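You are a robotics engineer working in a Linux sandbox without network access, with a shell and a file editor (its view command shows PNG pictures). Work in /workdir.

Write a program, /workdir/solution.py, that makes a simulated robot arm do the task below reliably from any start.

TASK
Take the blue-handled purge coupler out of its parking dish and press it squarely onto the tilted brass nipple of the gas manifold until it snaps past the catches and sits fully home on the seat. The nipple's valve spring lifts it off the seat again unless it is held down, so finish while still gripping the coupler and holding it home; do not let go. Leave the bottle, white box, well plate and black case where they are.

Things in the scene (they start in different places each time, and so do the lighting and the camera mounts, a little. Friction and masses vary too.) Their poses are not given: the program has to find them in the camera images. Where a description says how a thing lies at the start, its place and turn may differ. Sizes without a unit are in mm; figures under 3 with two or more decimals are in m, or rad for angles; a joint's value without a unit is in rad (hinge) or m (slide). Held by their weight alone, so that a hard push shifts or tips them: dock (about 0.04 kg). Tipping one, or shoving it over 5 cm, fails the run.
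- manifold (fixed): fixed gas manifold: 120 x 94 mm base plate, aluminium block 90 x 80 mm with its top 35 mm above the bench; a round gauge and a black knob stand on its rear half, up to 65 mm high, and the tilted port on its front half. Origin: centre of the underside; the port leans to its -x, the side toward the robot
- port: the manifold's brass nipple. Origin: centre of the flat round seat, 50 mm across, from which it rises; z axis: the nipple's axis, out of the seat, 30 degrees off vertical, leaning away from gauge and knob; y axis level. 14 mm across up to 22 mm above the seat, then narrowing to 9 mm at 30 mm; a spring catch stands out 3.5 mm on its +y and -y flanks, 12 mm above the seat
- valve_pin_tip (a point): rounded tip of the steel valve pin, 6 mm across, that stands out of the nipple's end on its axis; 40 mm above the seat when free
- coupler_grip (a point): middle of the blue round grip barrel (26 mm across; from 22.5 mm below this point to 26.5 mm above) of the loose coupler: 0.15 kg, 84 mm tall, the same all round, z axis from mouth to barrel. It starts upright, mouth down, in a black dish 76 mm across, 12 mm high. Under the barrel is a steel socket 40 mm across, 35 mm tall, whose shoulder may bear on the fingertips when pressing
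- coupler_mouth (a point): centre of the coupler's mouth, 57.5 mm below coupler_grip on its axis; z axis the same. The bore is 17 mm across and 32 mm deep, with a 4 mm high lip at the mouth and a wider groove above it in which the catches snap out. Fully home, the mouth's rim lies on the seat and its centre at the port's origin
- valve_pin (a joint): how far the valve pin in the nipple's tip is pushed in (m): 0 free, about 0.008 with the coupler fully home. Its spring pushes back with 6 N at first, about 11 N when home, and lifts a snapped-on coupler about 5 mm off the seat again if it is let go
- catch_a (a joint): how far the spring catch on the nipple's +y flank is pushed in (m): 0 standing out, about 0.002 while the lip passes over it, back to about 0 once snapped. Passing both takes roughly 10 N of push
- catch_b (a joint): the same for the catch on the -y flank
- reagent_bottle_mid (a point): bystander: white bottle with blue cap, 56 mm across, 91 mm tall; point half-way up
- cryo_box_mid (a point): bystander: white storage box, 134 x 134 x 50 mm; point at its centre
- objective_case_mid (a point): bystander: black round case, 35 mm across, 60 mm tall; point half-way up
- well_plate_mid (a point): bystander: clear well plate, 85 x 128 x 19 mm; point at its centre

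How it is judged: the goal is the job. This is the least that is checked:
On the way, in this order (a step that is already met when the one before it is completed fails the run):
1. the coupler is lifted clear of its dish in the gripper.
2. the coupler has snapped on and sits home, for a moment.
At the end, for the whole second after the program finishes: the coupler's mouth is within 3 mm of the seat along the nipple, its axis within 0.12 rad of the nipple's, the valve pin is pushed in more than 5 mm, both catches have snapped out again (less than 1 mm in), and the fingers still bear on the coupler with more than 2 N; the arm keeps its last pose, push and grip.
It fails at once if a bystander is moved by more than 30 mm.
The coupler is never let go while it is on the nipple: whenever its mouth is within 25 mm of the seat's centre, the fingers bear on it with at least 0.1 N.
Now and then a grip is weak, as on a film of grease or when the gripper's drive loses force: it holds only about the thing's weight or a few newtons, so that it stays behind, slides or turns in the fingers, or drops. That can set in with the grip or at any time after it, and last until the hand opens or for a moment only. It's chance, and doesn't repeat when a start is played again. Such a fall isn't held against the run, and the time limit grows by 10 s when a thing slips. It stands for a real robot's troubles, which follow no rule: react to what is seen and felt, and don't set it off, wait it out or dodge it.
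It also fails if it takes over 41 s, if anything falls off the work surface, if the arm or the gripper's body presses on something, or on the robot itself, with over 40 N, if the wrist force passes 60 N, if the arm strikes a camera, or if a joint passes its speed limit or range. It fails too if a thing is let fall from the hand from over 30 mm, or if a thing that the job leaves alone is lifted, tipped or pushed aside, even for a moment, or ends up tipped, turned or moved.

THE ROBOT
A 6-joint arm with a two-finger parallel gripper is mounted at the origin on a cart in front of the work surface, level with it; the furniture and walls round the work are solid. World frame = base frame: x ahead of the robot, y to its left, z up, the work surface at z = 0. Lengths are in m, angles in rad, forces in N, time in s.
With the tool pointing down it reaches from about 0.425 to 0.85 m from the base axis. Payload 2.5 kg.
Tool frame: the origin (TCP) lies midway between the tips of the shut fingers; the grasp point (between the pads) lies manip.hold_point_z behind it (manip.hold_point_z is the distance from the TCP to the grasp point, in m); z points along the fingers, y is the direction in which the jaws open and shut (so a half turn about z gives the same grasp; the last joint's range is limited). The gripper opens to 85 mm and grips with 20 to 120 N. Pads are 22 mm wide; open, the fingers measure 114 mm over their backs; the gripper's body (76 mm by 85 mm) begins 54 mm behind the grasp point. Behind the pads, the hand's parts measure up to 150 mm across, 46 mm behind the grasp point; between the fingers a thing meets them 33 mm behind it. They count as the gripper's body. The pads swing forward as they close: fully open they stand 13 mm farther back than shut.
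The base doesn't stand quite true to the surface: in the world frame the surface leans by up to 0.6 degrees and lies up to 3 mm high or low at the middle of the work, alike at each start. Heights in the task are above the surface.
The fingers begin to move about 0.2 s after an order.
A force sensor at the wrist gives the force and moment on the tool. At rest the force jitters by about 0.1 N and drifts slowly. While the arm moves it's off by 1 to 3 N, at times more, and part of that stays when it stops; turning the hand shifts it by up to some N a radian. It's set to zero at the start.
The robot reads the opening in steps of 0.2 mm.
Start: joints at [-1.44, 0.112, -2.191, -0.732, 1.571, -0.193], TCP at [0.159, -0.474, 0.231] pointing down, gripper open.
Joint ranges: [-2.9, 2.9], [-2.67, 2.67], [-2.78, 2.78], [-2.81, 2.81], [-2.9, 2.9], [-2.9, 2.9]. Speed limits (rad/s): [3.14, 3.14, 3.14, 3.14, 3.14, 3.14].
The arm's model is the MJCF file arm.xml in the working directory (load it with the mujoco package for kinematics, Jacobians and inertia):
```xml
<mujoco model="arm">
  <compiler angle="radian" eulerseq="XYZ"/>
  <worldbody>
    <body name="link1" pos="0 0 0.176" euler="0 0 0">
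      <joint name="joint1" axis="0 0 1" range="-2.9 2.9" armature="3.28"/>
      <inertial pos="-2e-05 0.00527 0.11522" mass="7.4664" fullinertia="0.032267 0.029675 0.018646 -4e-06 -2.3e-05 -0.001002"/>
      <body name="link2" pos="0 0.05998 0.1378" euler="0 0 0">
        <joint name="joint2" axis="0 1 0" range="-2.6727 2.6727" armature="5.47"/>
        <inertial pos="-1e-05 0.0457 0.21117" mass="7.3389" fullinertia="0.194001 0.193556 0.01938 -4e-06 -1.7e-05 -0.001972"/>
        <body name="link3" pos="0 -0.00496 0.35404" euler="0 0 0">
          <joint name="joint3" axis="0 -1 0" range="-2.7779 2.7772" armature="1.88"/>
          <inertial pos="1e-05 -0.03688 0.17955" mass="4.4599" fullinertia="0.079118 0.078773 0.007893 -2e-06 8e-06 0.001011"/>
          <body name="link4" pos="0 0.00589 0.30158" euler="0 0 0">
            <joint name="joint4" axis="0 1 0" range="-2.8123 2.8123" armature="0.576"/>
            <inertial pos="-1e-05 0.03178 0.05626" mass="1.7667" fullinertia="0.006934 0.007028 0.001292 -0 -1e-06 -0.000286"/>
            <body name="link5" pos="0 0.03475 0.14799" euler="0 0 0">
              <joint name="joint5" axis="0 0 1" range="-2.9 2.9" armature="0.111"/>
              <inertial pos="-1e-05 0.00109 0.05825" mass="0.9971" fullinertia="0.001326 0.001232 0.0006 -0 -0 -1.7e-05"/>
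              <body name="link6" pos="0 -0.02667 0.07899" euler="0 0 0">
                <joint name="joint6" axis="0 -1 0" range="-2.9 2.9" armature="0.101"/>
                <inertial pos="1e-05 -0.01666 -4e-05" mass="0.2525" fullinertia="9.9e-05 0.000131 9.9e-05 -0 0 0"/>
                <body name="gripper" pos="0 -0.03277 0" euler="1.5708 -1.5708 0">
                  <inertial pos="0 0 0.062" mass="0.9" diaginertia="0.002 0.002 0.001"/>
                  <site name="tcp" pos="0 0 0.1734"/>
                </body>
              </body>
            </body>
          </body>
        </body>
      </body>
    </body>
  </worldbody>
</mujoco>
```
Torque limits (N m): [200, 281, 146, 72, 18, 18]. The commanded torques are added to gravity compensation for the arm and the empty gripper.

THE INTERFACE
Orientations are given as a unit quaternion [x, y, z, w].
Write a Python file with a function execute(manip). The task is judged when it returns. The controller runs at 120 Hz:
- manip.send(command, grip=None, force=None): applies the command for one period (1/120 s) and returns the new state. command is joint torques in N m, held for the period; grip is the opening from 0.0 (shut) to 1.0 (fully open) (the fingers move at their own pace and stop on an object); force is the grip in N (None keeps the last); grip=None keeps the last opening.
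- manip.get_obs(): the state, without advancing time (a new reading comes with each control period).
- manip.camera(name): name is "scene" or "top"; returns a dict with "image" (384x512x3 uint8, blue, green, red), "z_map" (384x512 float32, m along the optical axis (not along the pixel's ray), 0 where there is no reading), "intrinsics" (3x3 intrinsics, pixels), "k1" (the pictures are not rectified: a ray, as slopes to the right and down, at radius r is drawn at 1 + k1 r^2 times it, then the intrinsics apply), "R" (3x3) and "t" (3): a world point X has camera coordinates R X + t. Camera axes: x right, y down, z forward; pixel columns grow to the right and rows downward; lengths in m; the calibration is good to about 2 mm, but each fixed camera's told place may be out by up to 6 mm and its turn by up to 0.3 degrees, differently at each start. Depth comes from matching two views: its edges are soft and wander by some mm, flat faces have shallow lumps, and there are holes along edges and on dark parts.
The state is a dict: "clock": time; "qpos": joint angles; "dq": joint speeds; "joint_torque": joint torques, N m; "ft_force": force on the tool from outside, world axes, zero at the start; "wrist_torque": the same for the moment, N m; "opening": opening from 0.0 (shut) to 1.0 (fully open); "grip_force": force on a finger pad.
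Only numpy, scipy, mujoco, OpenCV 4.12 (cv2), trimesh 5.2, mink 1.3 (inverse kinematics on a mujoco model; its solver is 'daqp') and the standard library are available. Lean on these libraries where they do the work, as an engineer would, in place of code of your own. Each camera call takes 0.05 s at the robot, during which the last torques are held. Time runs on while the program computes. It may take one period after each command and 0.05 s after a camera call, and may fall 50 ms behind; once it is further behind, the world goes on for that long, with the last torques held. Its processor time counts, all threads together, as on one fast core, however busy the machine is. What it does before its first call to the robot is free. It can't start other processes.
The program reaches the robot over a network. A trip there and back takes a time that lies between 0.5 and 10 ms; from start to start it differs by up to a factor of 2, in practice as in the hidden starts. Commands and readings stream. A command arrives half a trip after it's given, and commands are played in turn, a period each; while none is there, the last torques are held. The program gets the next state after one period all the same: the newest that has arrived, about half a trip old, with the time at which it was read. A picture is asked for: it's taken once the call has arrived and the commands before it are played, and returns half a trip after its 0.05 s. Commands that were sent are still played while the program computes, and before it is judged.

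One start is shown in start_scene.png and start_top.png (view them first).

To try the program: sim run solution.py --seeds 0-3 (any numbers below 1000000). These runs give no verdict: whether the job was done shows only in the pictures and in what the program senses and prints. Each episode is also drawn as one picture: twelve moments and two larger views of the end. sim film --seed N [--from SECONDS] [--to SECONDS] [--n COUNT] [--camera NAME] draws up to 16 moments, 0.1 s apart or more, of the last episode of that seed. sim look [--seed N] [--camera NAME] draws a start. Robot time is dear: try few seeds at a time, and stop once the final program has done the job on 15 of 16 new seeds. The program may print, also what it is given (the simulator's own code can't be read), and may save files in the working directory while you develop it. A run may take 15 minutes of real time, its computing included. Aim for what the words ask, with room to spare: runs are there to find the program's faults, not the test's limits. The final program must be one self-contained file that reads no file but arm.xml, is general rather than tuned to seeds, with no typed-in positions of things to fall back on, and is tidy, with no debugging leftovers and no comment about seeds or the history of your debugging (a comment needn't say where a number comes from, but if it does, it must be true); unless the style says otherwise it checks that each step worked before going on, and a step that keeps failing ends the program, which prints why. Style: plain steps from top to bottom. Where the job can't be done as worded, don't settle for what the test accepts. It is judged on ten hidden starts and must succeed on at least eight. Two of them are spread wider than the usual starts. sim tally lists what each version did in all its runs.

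```bash
cd /workdir; ls -la; sim --help; cat arm.xml | head -5; nproc
```

View /workdir/start_scene.png

View /workdir/start_top.png

```text
total 468
drwxr-xr-x  3 agent agent   4096 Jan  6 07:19 .
drwxr-xr-x 23 root  root    4096 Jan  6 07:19 ..
-rw-r--r--  1 agent agent   2103 Jan  1  1970 arm.xml
drwxr-xr-x  2 agent agent   4096 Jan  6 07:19 pics
-rw-r--r--  1 agent agent 217584 Jan  1  1970 start_scene.png
-rw-r--r--  1 agent agent 238327 Jan  1  1970 start_top.png
usage: sim [-h] {run,look,film,tally} ...

positional arguments:
  {run,look,film,tally}

options:
  -h, --help            show this help message and exit
<mujoco model="arm">
  <compiler angle="radian" eulerseq="XYZ"/>
  <worldbody>
    <body name="link1" pos="0 0 0.176" euler="0 0 0">
      <joint name="joint1" axis="0 0 1" range="-2.9 2.9" armature="3.28"/>
4
```

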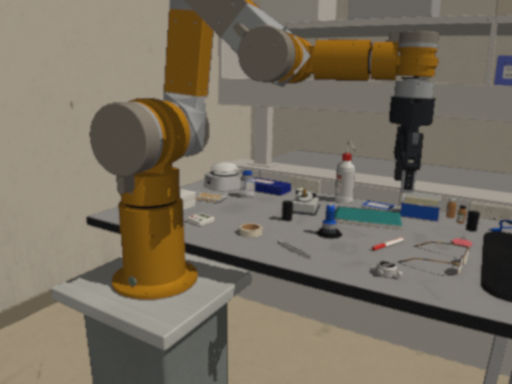

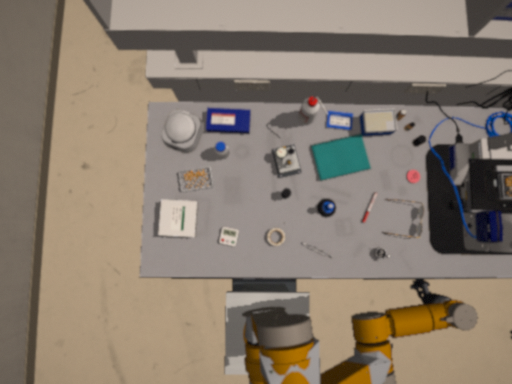

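```bash
cd /workdir; sim run --help; sim look --help; sim film --help; ls pics; mkdir -p data; cat > grab.py <<'E'
import numpy as np, pickle, time, os
def execute(manip):
    o=manip.get_obs(); print(o, manip.hold_point_z, [a for a in dir(manip) if not a.startswith('_')])
    d={'obs':o,'scene':[],'top':[]}
    for i in range(4):
        for n in ('scene','top'):
            d[n].append(manip.camera(n))
    k=len(os.listdir('data'))
    pickle.dump(d,open(f'data/g{k}_{int(time.time()*1000)%100000}.pkl','wb'))
    print(k)
    for n in ('scene','top'):
        c=d[n][0]; print(n,c['intrinsics'],c['k1'],c['R'],-c['R'].T@c['t'])
E
sim run grab.py --seeds 0-1; ls data pics
```

```text
usage: sim run [-h] [--seeds SEEDS] [--film] program

positional arguments:
  program

options:
  -h, --help     show this help message and exit
  --seeds SEEDS
  --film
usage: sim look [-h] [--seed SEED] [--camera CAMERA]

options:
  -h, --help       show this help message and exit
  --seed SEED
  --camera CAMERA
usage: sim film [-h] [--seed SEED] [--from START] [--to STOP] [--n N]
                [--camera CAMERA]

options:
  -h, --help       show this help message and exit
  --seed SEED
  --from START
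  --to STOP
  --n N
  --camera CAMERA
seed 0: ran (1.71 s)
  peaks (forces smoothed over 0.04 s; joint_speed as a share of its limit): {'wrist_N': 1.31, 'joint_speed': 0.03}
  printed:
    {'clock': 0.0, 'qpos': array([-1.43944975,  0.11625308, -2.19837831, -0.72689467,  1.57081439,
           -0.19254076]), 'dq': array([ 1.12960247e-03, -6.52936244e-04, -2.28057463e-03, -9.45022833e-04,
           -1.88067540e-03, -7.38342020e-05]), 'joint_torque': array([-1.99898926e-01, -2.49552715e+01,  2.04007492e+01, -6.13074084e+00,
           -8.69427341e-03,  8.98131555e-03]), 'ft_force': array([0., 0., 0.]), 'wrist_torque': array([-4.72677921e-05, -6.65072936e-04,  4.02309536e-04]), 'grip_force': 0.0, 'opening': 0.9997189695550351} 0.0187 ['Unreachable', 'camera', 'get_obs', 'hold_point_z', 'send']
    1
    scene [[407.61763061   0.         257.88939678]
     [  0.         407.61763061 188.46714817]
     [  0.           0.           1.        ]] -0.08233886228355317 [[ 0.48608838 -0.87305765 -0.03858019]
     [-0.22399672 -0.08179874 -0.97115109]
     [ 0.84471507  0.4807071  -0.23532347]] [-0.5941788  -0.62270368  0.38781888]
    top [[362.12615108   0.         263.34186751]
     [  0.         362.12615108 194.84234368]
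     [  0.           0.           1.        ]] -0.04285870463290521 [[ 0.0026332  -0.99996777 -0.00758426]
     [-0.98831409 -0.00144645 -0.15242428]
     [ 0.1524084   0.00789699 -0.98828605]] [0.33739344 0.03094532 1.38049847]
seed 1: ran (1.71 s)
  peaks (forces smoothed over 0.04 s; joint_speed as a share of its limit): {'wrist_N': 1.31, 'joint_speed': 0.03}
  printed:
    {'clock': 0.0, 'qpos': array([-1.43943081,  0.11627044, -2.19840474, -0.72691353,  1.57081974,
           -0.19249064]), 'dq': array([-0.00042382,  0.00044211, -0.00194926, -0.0001036 ,  0.002442  ,
            0.00188622]), 'joint_torque': array([-1.95026946e-01, -2.49847323e+01,  2.04118687e+01, -6.12740437e+00,
            1.61322509e-02,  2.09163334e-02]), 'ft_force': array([0., 0., 0.]), 'wrist_torque': array([0.00770857, 0.00513875, 0.00290468]), 'grip_force': 0.0, 'opening': 0.9997189695550351} 0.0187 ['Unreachable', 'camera', 'get_obs', 'hold_point_z', 'send']
    0
    scene [[407.61763061   0.         257.88939678]
     [  0.         407.61763061 188.46714817]
     [  0.           0.           1.        ]] -0.08233886228355317 [[ 0.49295629 -0.86998048 -0.01131645]
     [-0.21127215 -0.10707539 -0.97154462]
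     [ 0.84401314  0.48131988 -0.23658613]] [-0.5780158  -0.60434582  0.39071329]
    top [[362.12615108   0.         263.34186751]
     [  0.         362.12615108 194.84234368]
     [  0.           0.           1.        ]] -0.04285870463290521 [[-0.01917008 -0.99980102 -0.00551699]
     [-0.9915815   0.01971865 -0.12797385]
     [ 0.12805718  0.00301727 -0.9917622 ]] [0.33718287 0.02029872 1.3759106 ]
2 run
data:
g0_3684.pkl
g1_3850.pkl

pics:
```

```bash
cd /workdir; rm data/*; cat > grab.py <<'E'
import numpy as np, pickle, time, os
def execute(manip):
    o=manip.get_obs()
    d={'obs':o,'scene':[],'top':[]}
    for i in range(4):
        for n in ('scene','top'):
            d[n].append(manip.camera(n))
    k='%06d'%int(abs(d['top'][0]['t'][0])*1e6)
    pickle.dump(d,open(f'data/g{k}.pkl','wb'))
    print(k)
E
sim run grab.py --seeds 0-11 | grep -v -e peaks -e printed; ls data pics; sim look --seed 1; sim look --seed 1 --camera foo; sim tally
```

```text
seed 0: ran (1.71 s)
    040525
seed 1: ran (1.71 s)
    034349
seed 2: ran (1.71 s)
    045617
seed 3: ran (1.71 s)
    036018
seed 4: ran (1.71 s)
    037476
seed 5: ran (1.71 s)
    036777
seed 6: ran (1.71 s)
    007626
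seed 7: ran (1.71 s)
    013217
seed 8: ran (1.71 s)
    033489
seed 9: ran (1.71 s)
    040697
seed 10: ran (1.71 s)
    023744
seed 11: ran (1.71 s)
    026418
12 run
data:
g007626.pkl
g013217.pkl
g023744.pkl
g026418.pkl
g033489.pkl
g034349.pkl
g036018.pkl
g036777.pkl
g037476.pkl
g040525.pkl
g040697.pkl
g045617.pkl

pics:
picture: /workdir/pics/look_1.png
version 1, grab.py: 2 runs, on seeds 0-1; peak wrist force 1 N, highest fall 0 mm, largest shift of a thing to be left alone 0 mm
version 2, grab.py: 12 runs, on seeds 0-11; peak wrist force 1 N, highest fall 0 mm, largest shift of a thing to be left alone 0 mm
The program as it stands hasn't run.
refused: cameras: scene, top
```

```bash
cd /workdir; i=0; for k in 040525 034349 045617 036018 037476 036777 007626 013217 033489 040697 023744 026418; do mv data/g$k.pkl data/s$i.pkl; i=$((i+1)); done
cat > v.py <<'E'
import pickle,numpy as np,cv2
T=[];S=[]
for i in range(12):
    d=pickle.load(open(f'data/s{i}.pkl','rb'))
    T.append(cv2.resize(d['top'][0]['image'][90:290,130:430],None,fx=2,fy=2,interpolation=cv2.INTER_CUBIC))
    S.append(cv2.resize(d['scene'][0]['image'][130:300,150:450],None,fx=2,fy=2,interpolation=cv2.INTER_CUBIC))
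cv2.imwrite('pics/T.png',np.vstack([np.hstack(T[i:i+3]) for i in range(0,12,3)]))
cv2.imwrite('pics/S.png',np.vstack([np.hstack(S[i:i+3]) for i in range(0,12,3)]))
E
python3 v.py
```

View /workdir/pics/T.png

View /workdir/pics/S.png

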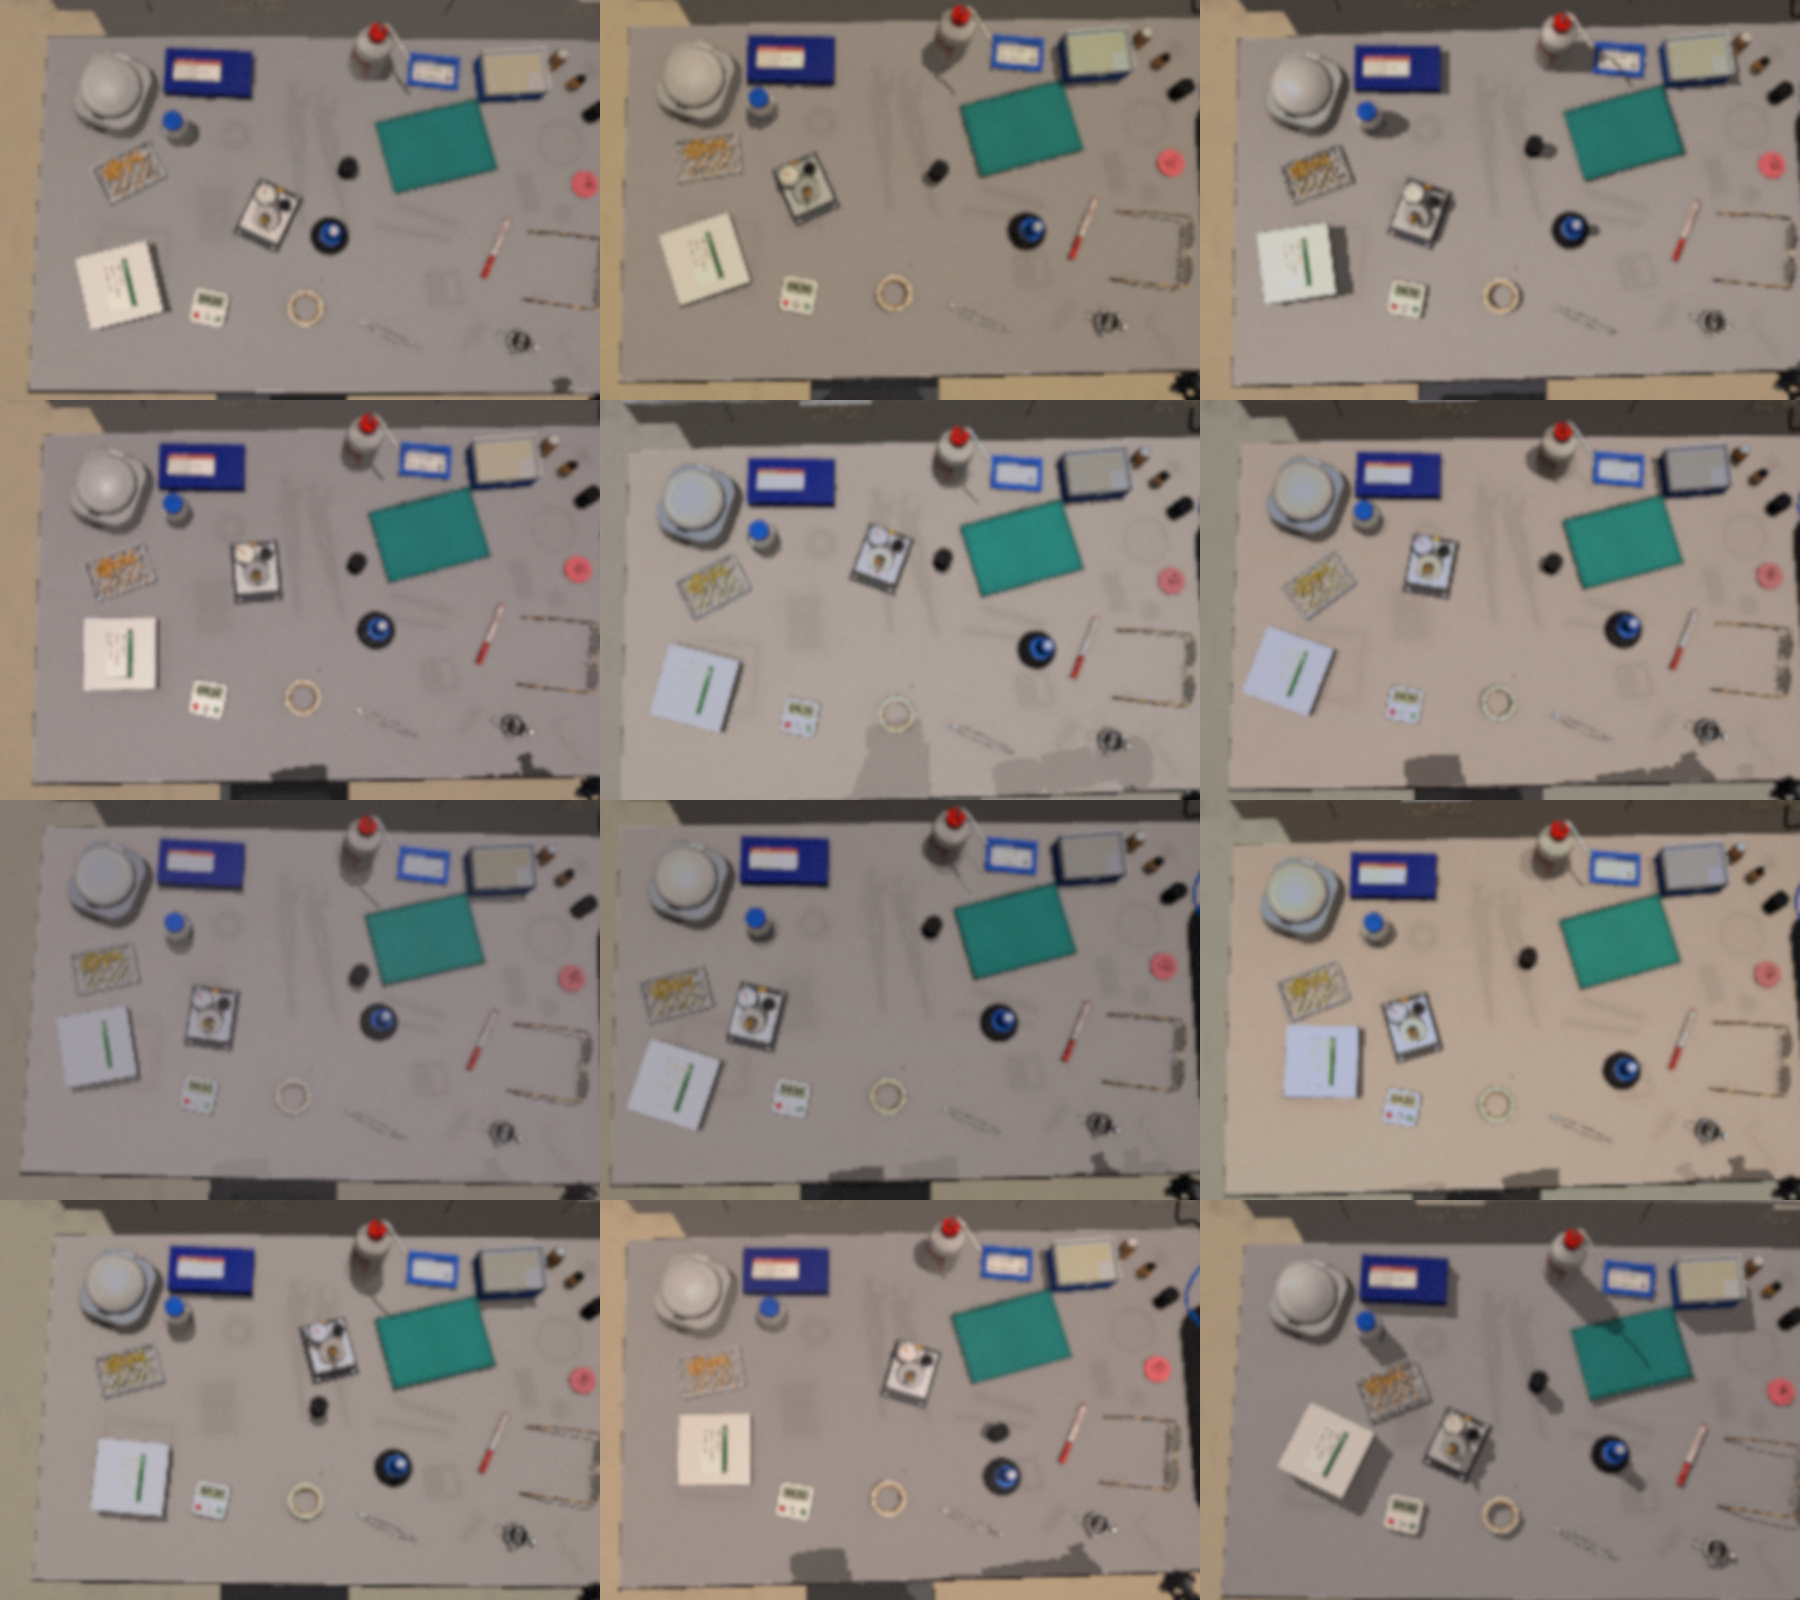

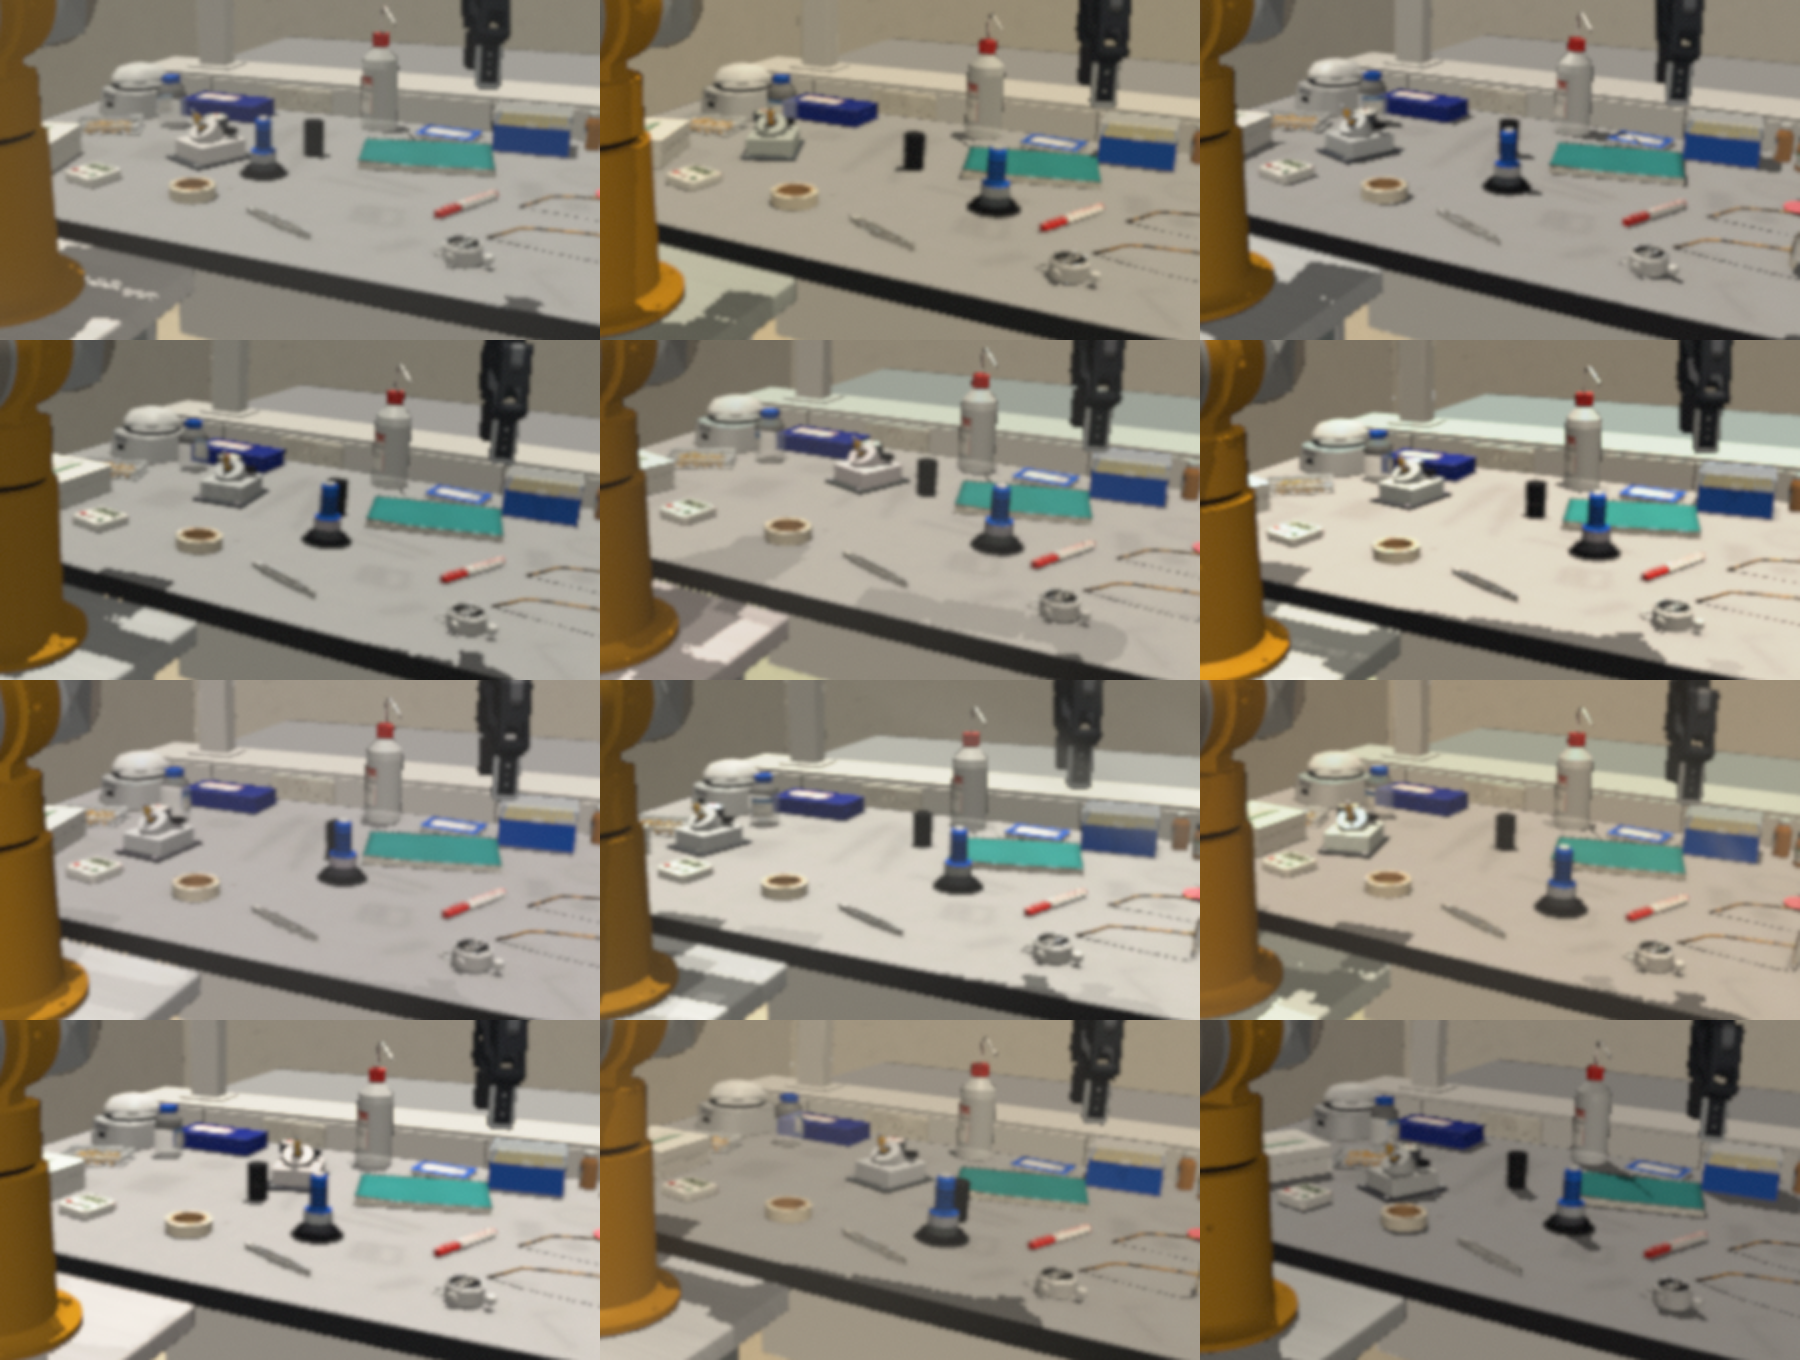

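```bash
cd /workdir; cat > cam.py <<'E'
import pickle,numpy as np,cv2
def load(i): return pickle.load(open(f'data/s{i}.pkl','rb'))
def rays(c):
    K=c['intrinsics'];v,u=np.mgrid[:384,:512]
    d=np.stack([(u-K[0,2])/K[0,0],(v-K[1,2])/K[1,1]],-1);x=d.copy()
    for _ in range(8): x=d/(1+c['k1']*(x**2).sum(-1,keepdims=True))
    return np.dstack([x,np.ones((384,512))])
def cloud(c,z=None):
    z=c['z_map'] if z is None else z
    return (rays(c)*z[...,None]-c['t'])@c['R']
def proj(c,X):
    p=X@c['R'].T+c['t'];x=p[...,:2]/p[...,2:];x=x*(1+c['k1']*(x**2).sum(-1,keepdims=True));K=c['intrinsics']
    return x*[K[0,0],K[1,1]]+K[:2,2]
E
cat > v.py <<'E'
from cam import *
cen={0:(264,197),1:(233,184),8:(236,203),9:(295,165)}
rows=[]
for i,(u,v) in cen.items():
    d=load(i);r=[]
    c=d['top'][0]
    im=np.mean([x['image'] for x in d['top']],0).astype(np.uint8)
    Z=np.array([x['z_map'] for x in d['top']]);Z[Z==0]=np.nan
    print('temporal sd',np.nanmedian(np.nanstd(Z[:,150:250,200:350],0)), np.std([x['image'][150:250,200:350].astype(float) for x in d['top']],0).mean())
    s=np.s_[v-24:v+24,u-24:u+24]
    r.append(cv2.resize(im[s],None,fx=9,fy=9,interpolation=cv2.INTER_NEAREST))
    for z in (Z[0],np.nanmean(Z,0)):
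        P=cloud(c,z);h=P[...,2][s]
        a=cv2.applyColorMap(np.clip((np.nan_to_num(h)+.01)/.1*255,0,255).astype(np.uint8),cv2.COLORMAP_TURBO);a[np.isnan(h)]=0
        r.append(cv2.resize(a,None,fx=9,fy=9,interpolation=cv2.INTER_NEAREST))
    X=P[v,u];print(X)
    uv=proj(d['scene'][0],X).astype(int)
    im=np.mean([x['image'] for x in d['scene']],0).astype(np.uint8)
    r.append(cv2.resize(im[uv[1]-24:uv[1]+24,uv[0]-24:uv[0]+24],None,fx=9,fy=9,interpolation=cv2.INTER_CUBIC))
    rows.append(np.hstack(r))
cv2.imwrite('pics/a.png',np.vstack(rows))
d=load(0);r=[]
for n in ('top','scene'):
    c=d[n][0];h=cloud(c)[...,2]
    a=cv2.applyColorMap(np.clip((h+.02)/.1*255,0,255).astype(np.uint8),cv2.COLORMAP_TURBO);a[c['z_map']==0]=0
    r.append(cv2.resize(a,None,fx=2,fy=2,interpolation=cv2.INTER_NEAREST))
cv2.imwrite('pics/b.png',np.hstack(r))
E
python3 v.py 2>&1 | grep -v -i -e warn -e nan
```

View /workdir/pics/a.png

View /workdir/pics/b.png

```text
temporal sd 0.0024213665 0.6820885843945514
[0.53194843 0.03900641 0.06702967]
temporal sd 0.00236975 0.6901521703222946
[0.55002911 0.13546366 0.05704163]
temporal sd 0.0025015865 0.6644116405866459
[0.50494539 0.12026752 0.06734562]
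temporal sd 0.0024871551 0.6776072314852315
[ 0.64705773 -0.07384313  0.06590606]
```

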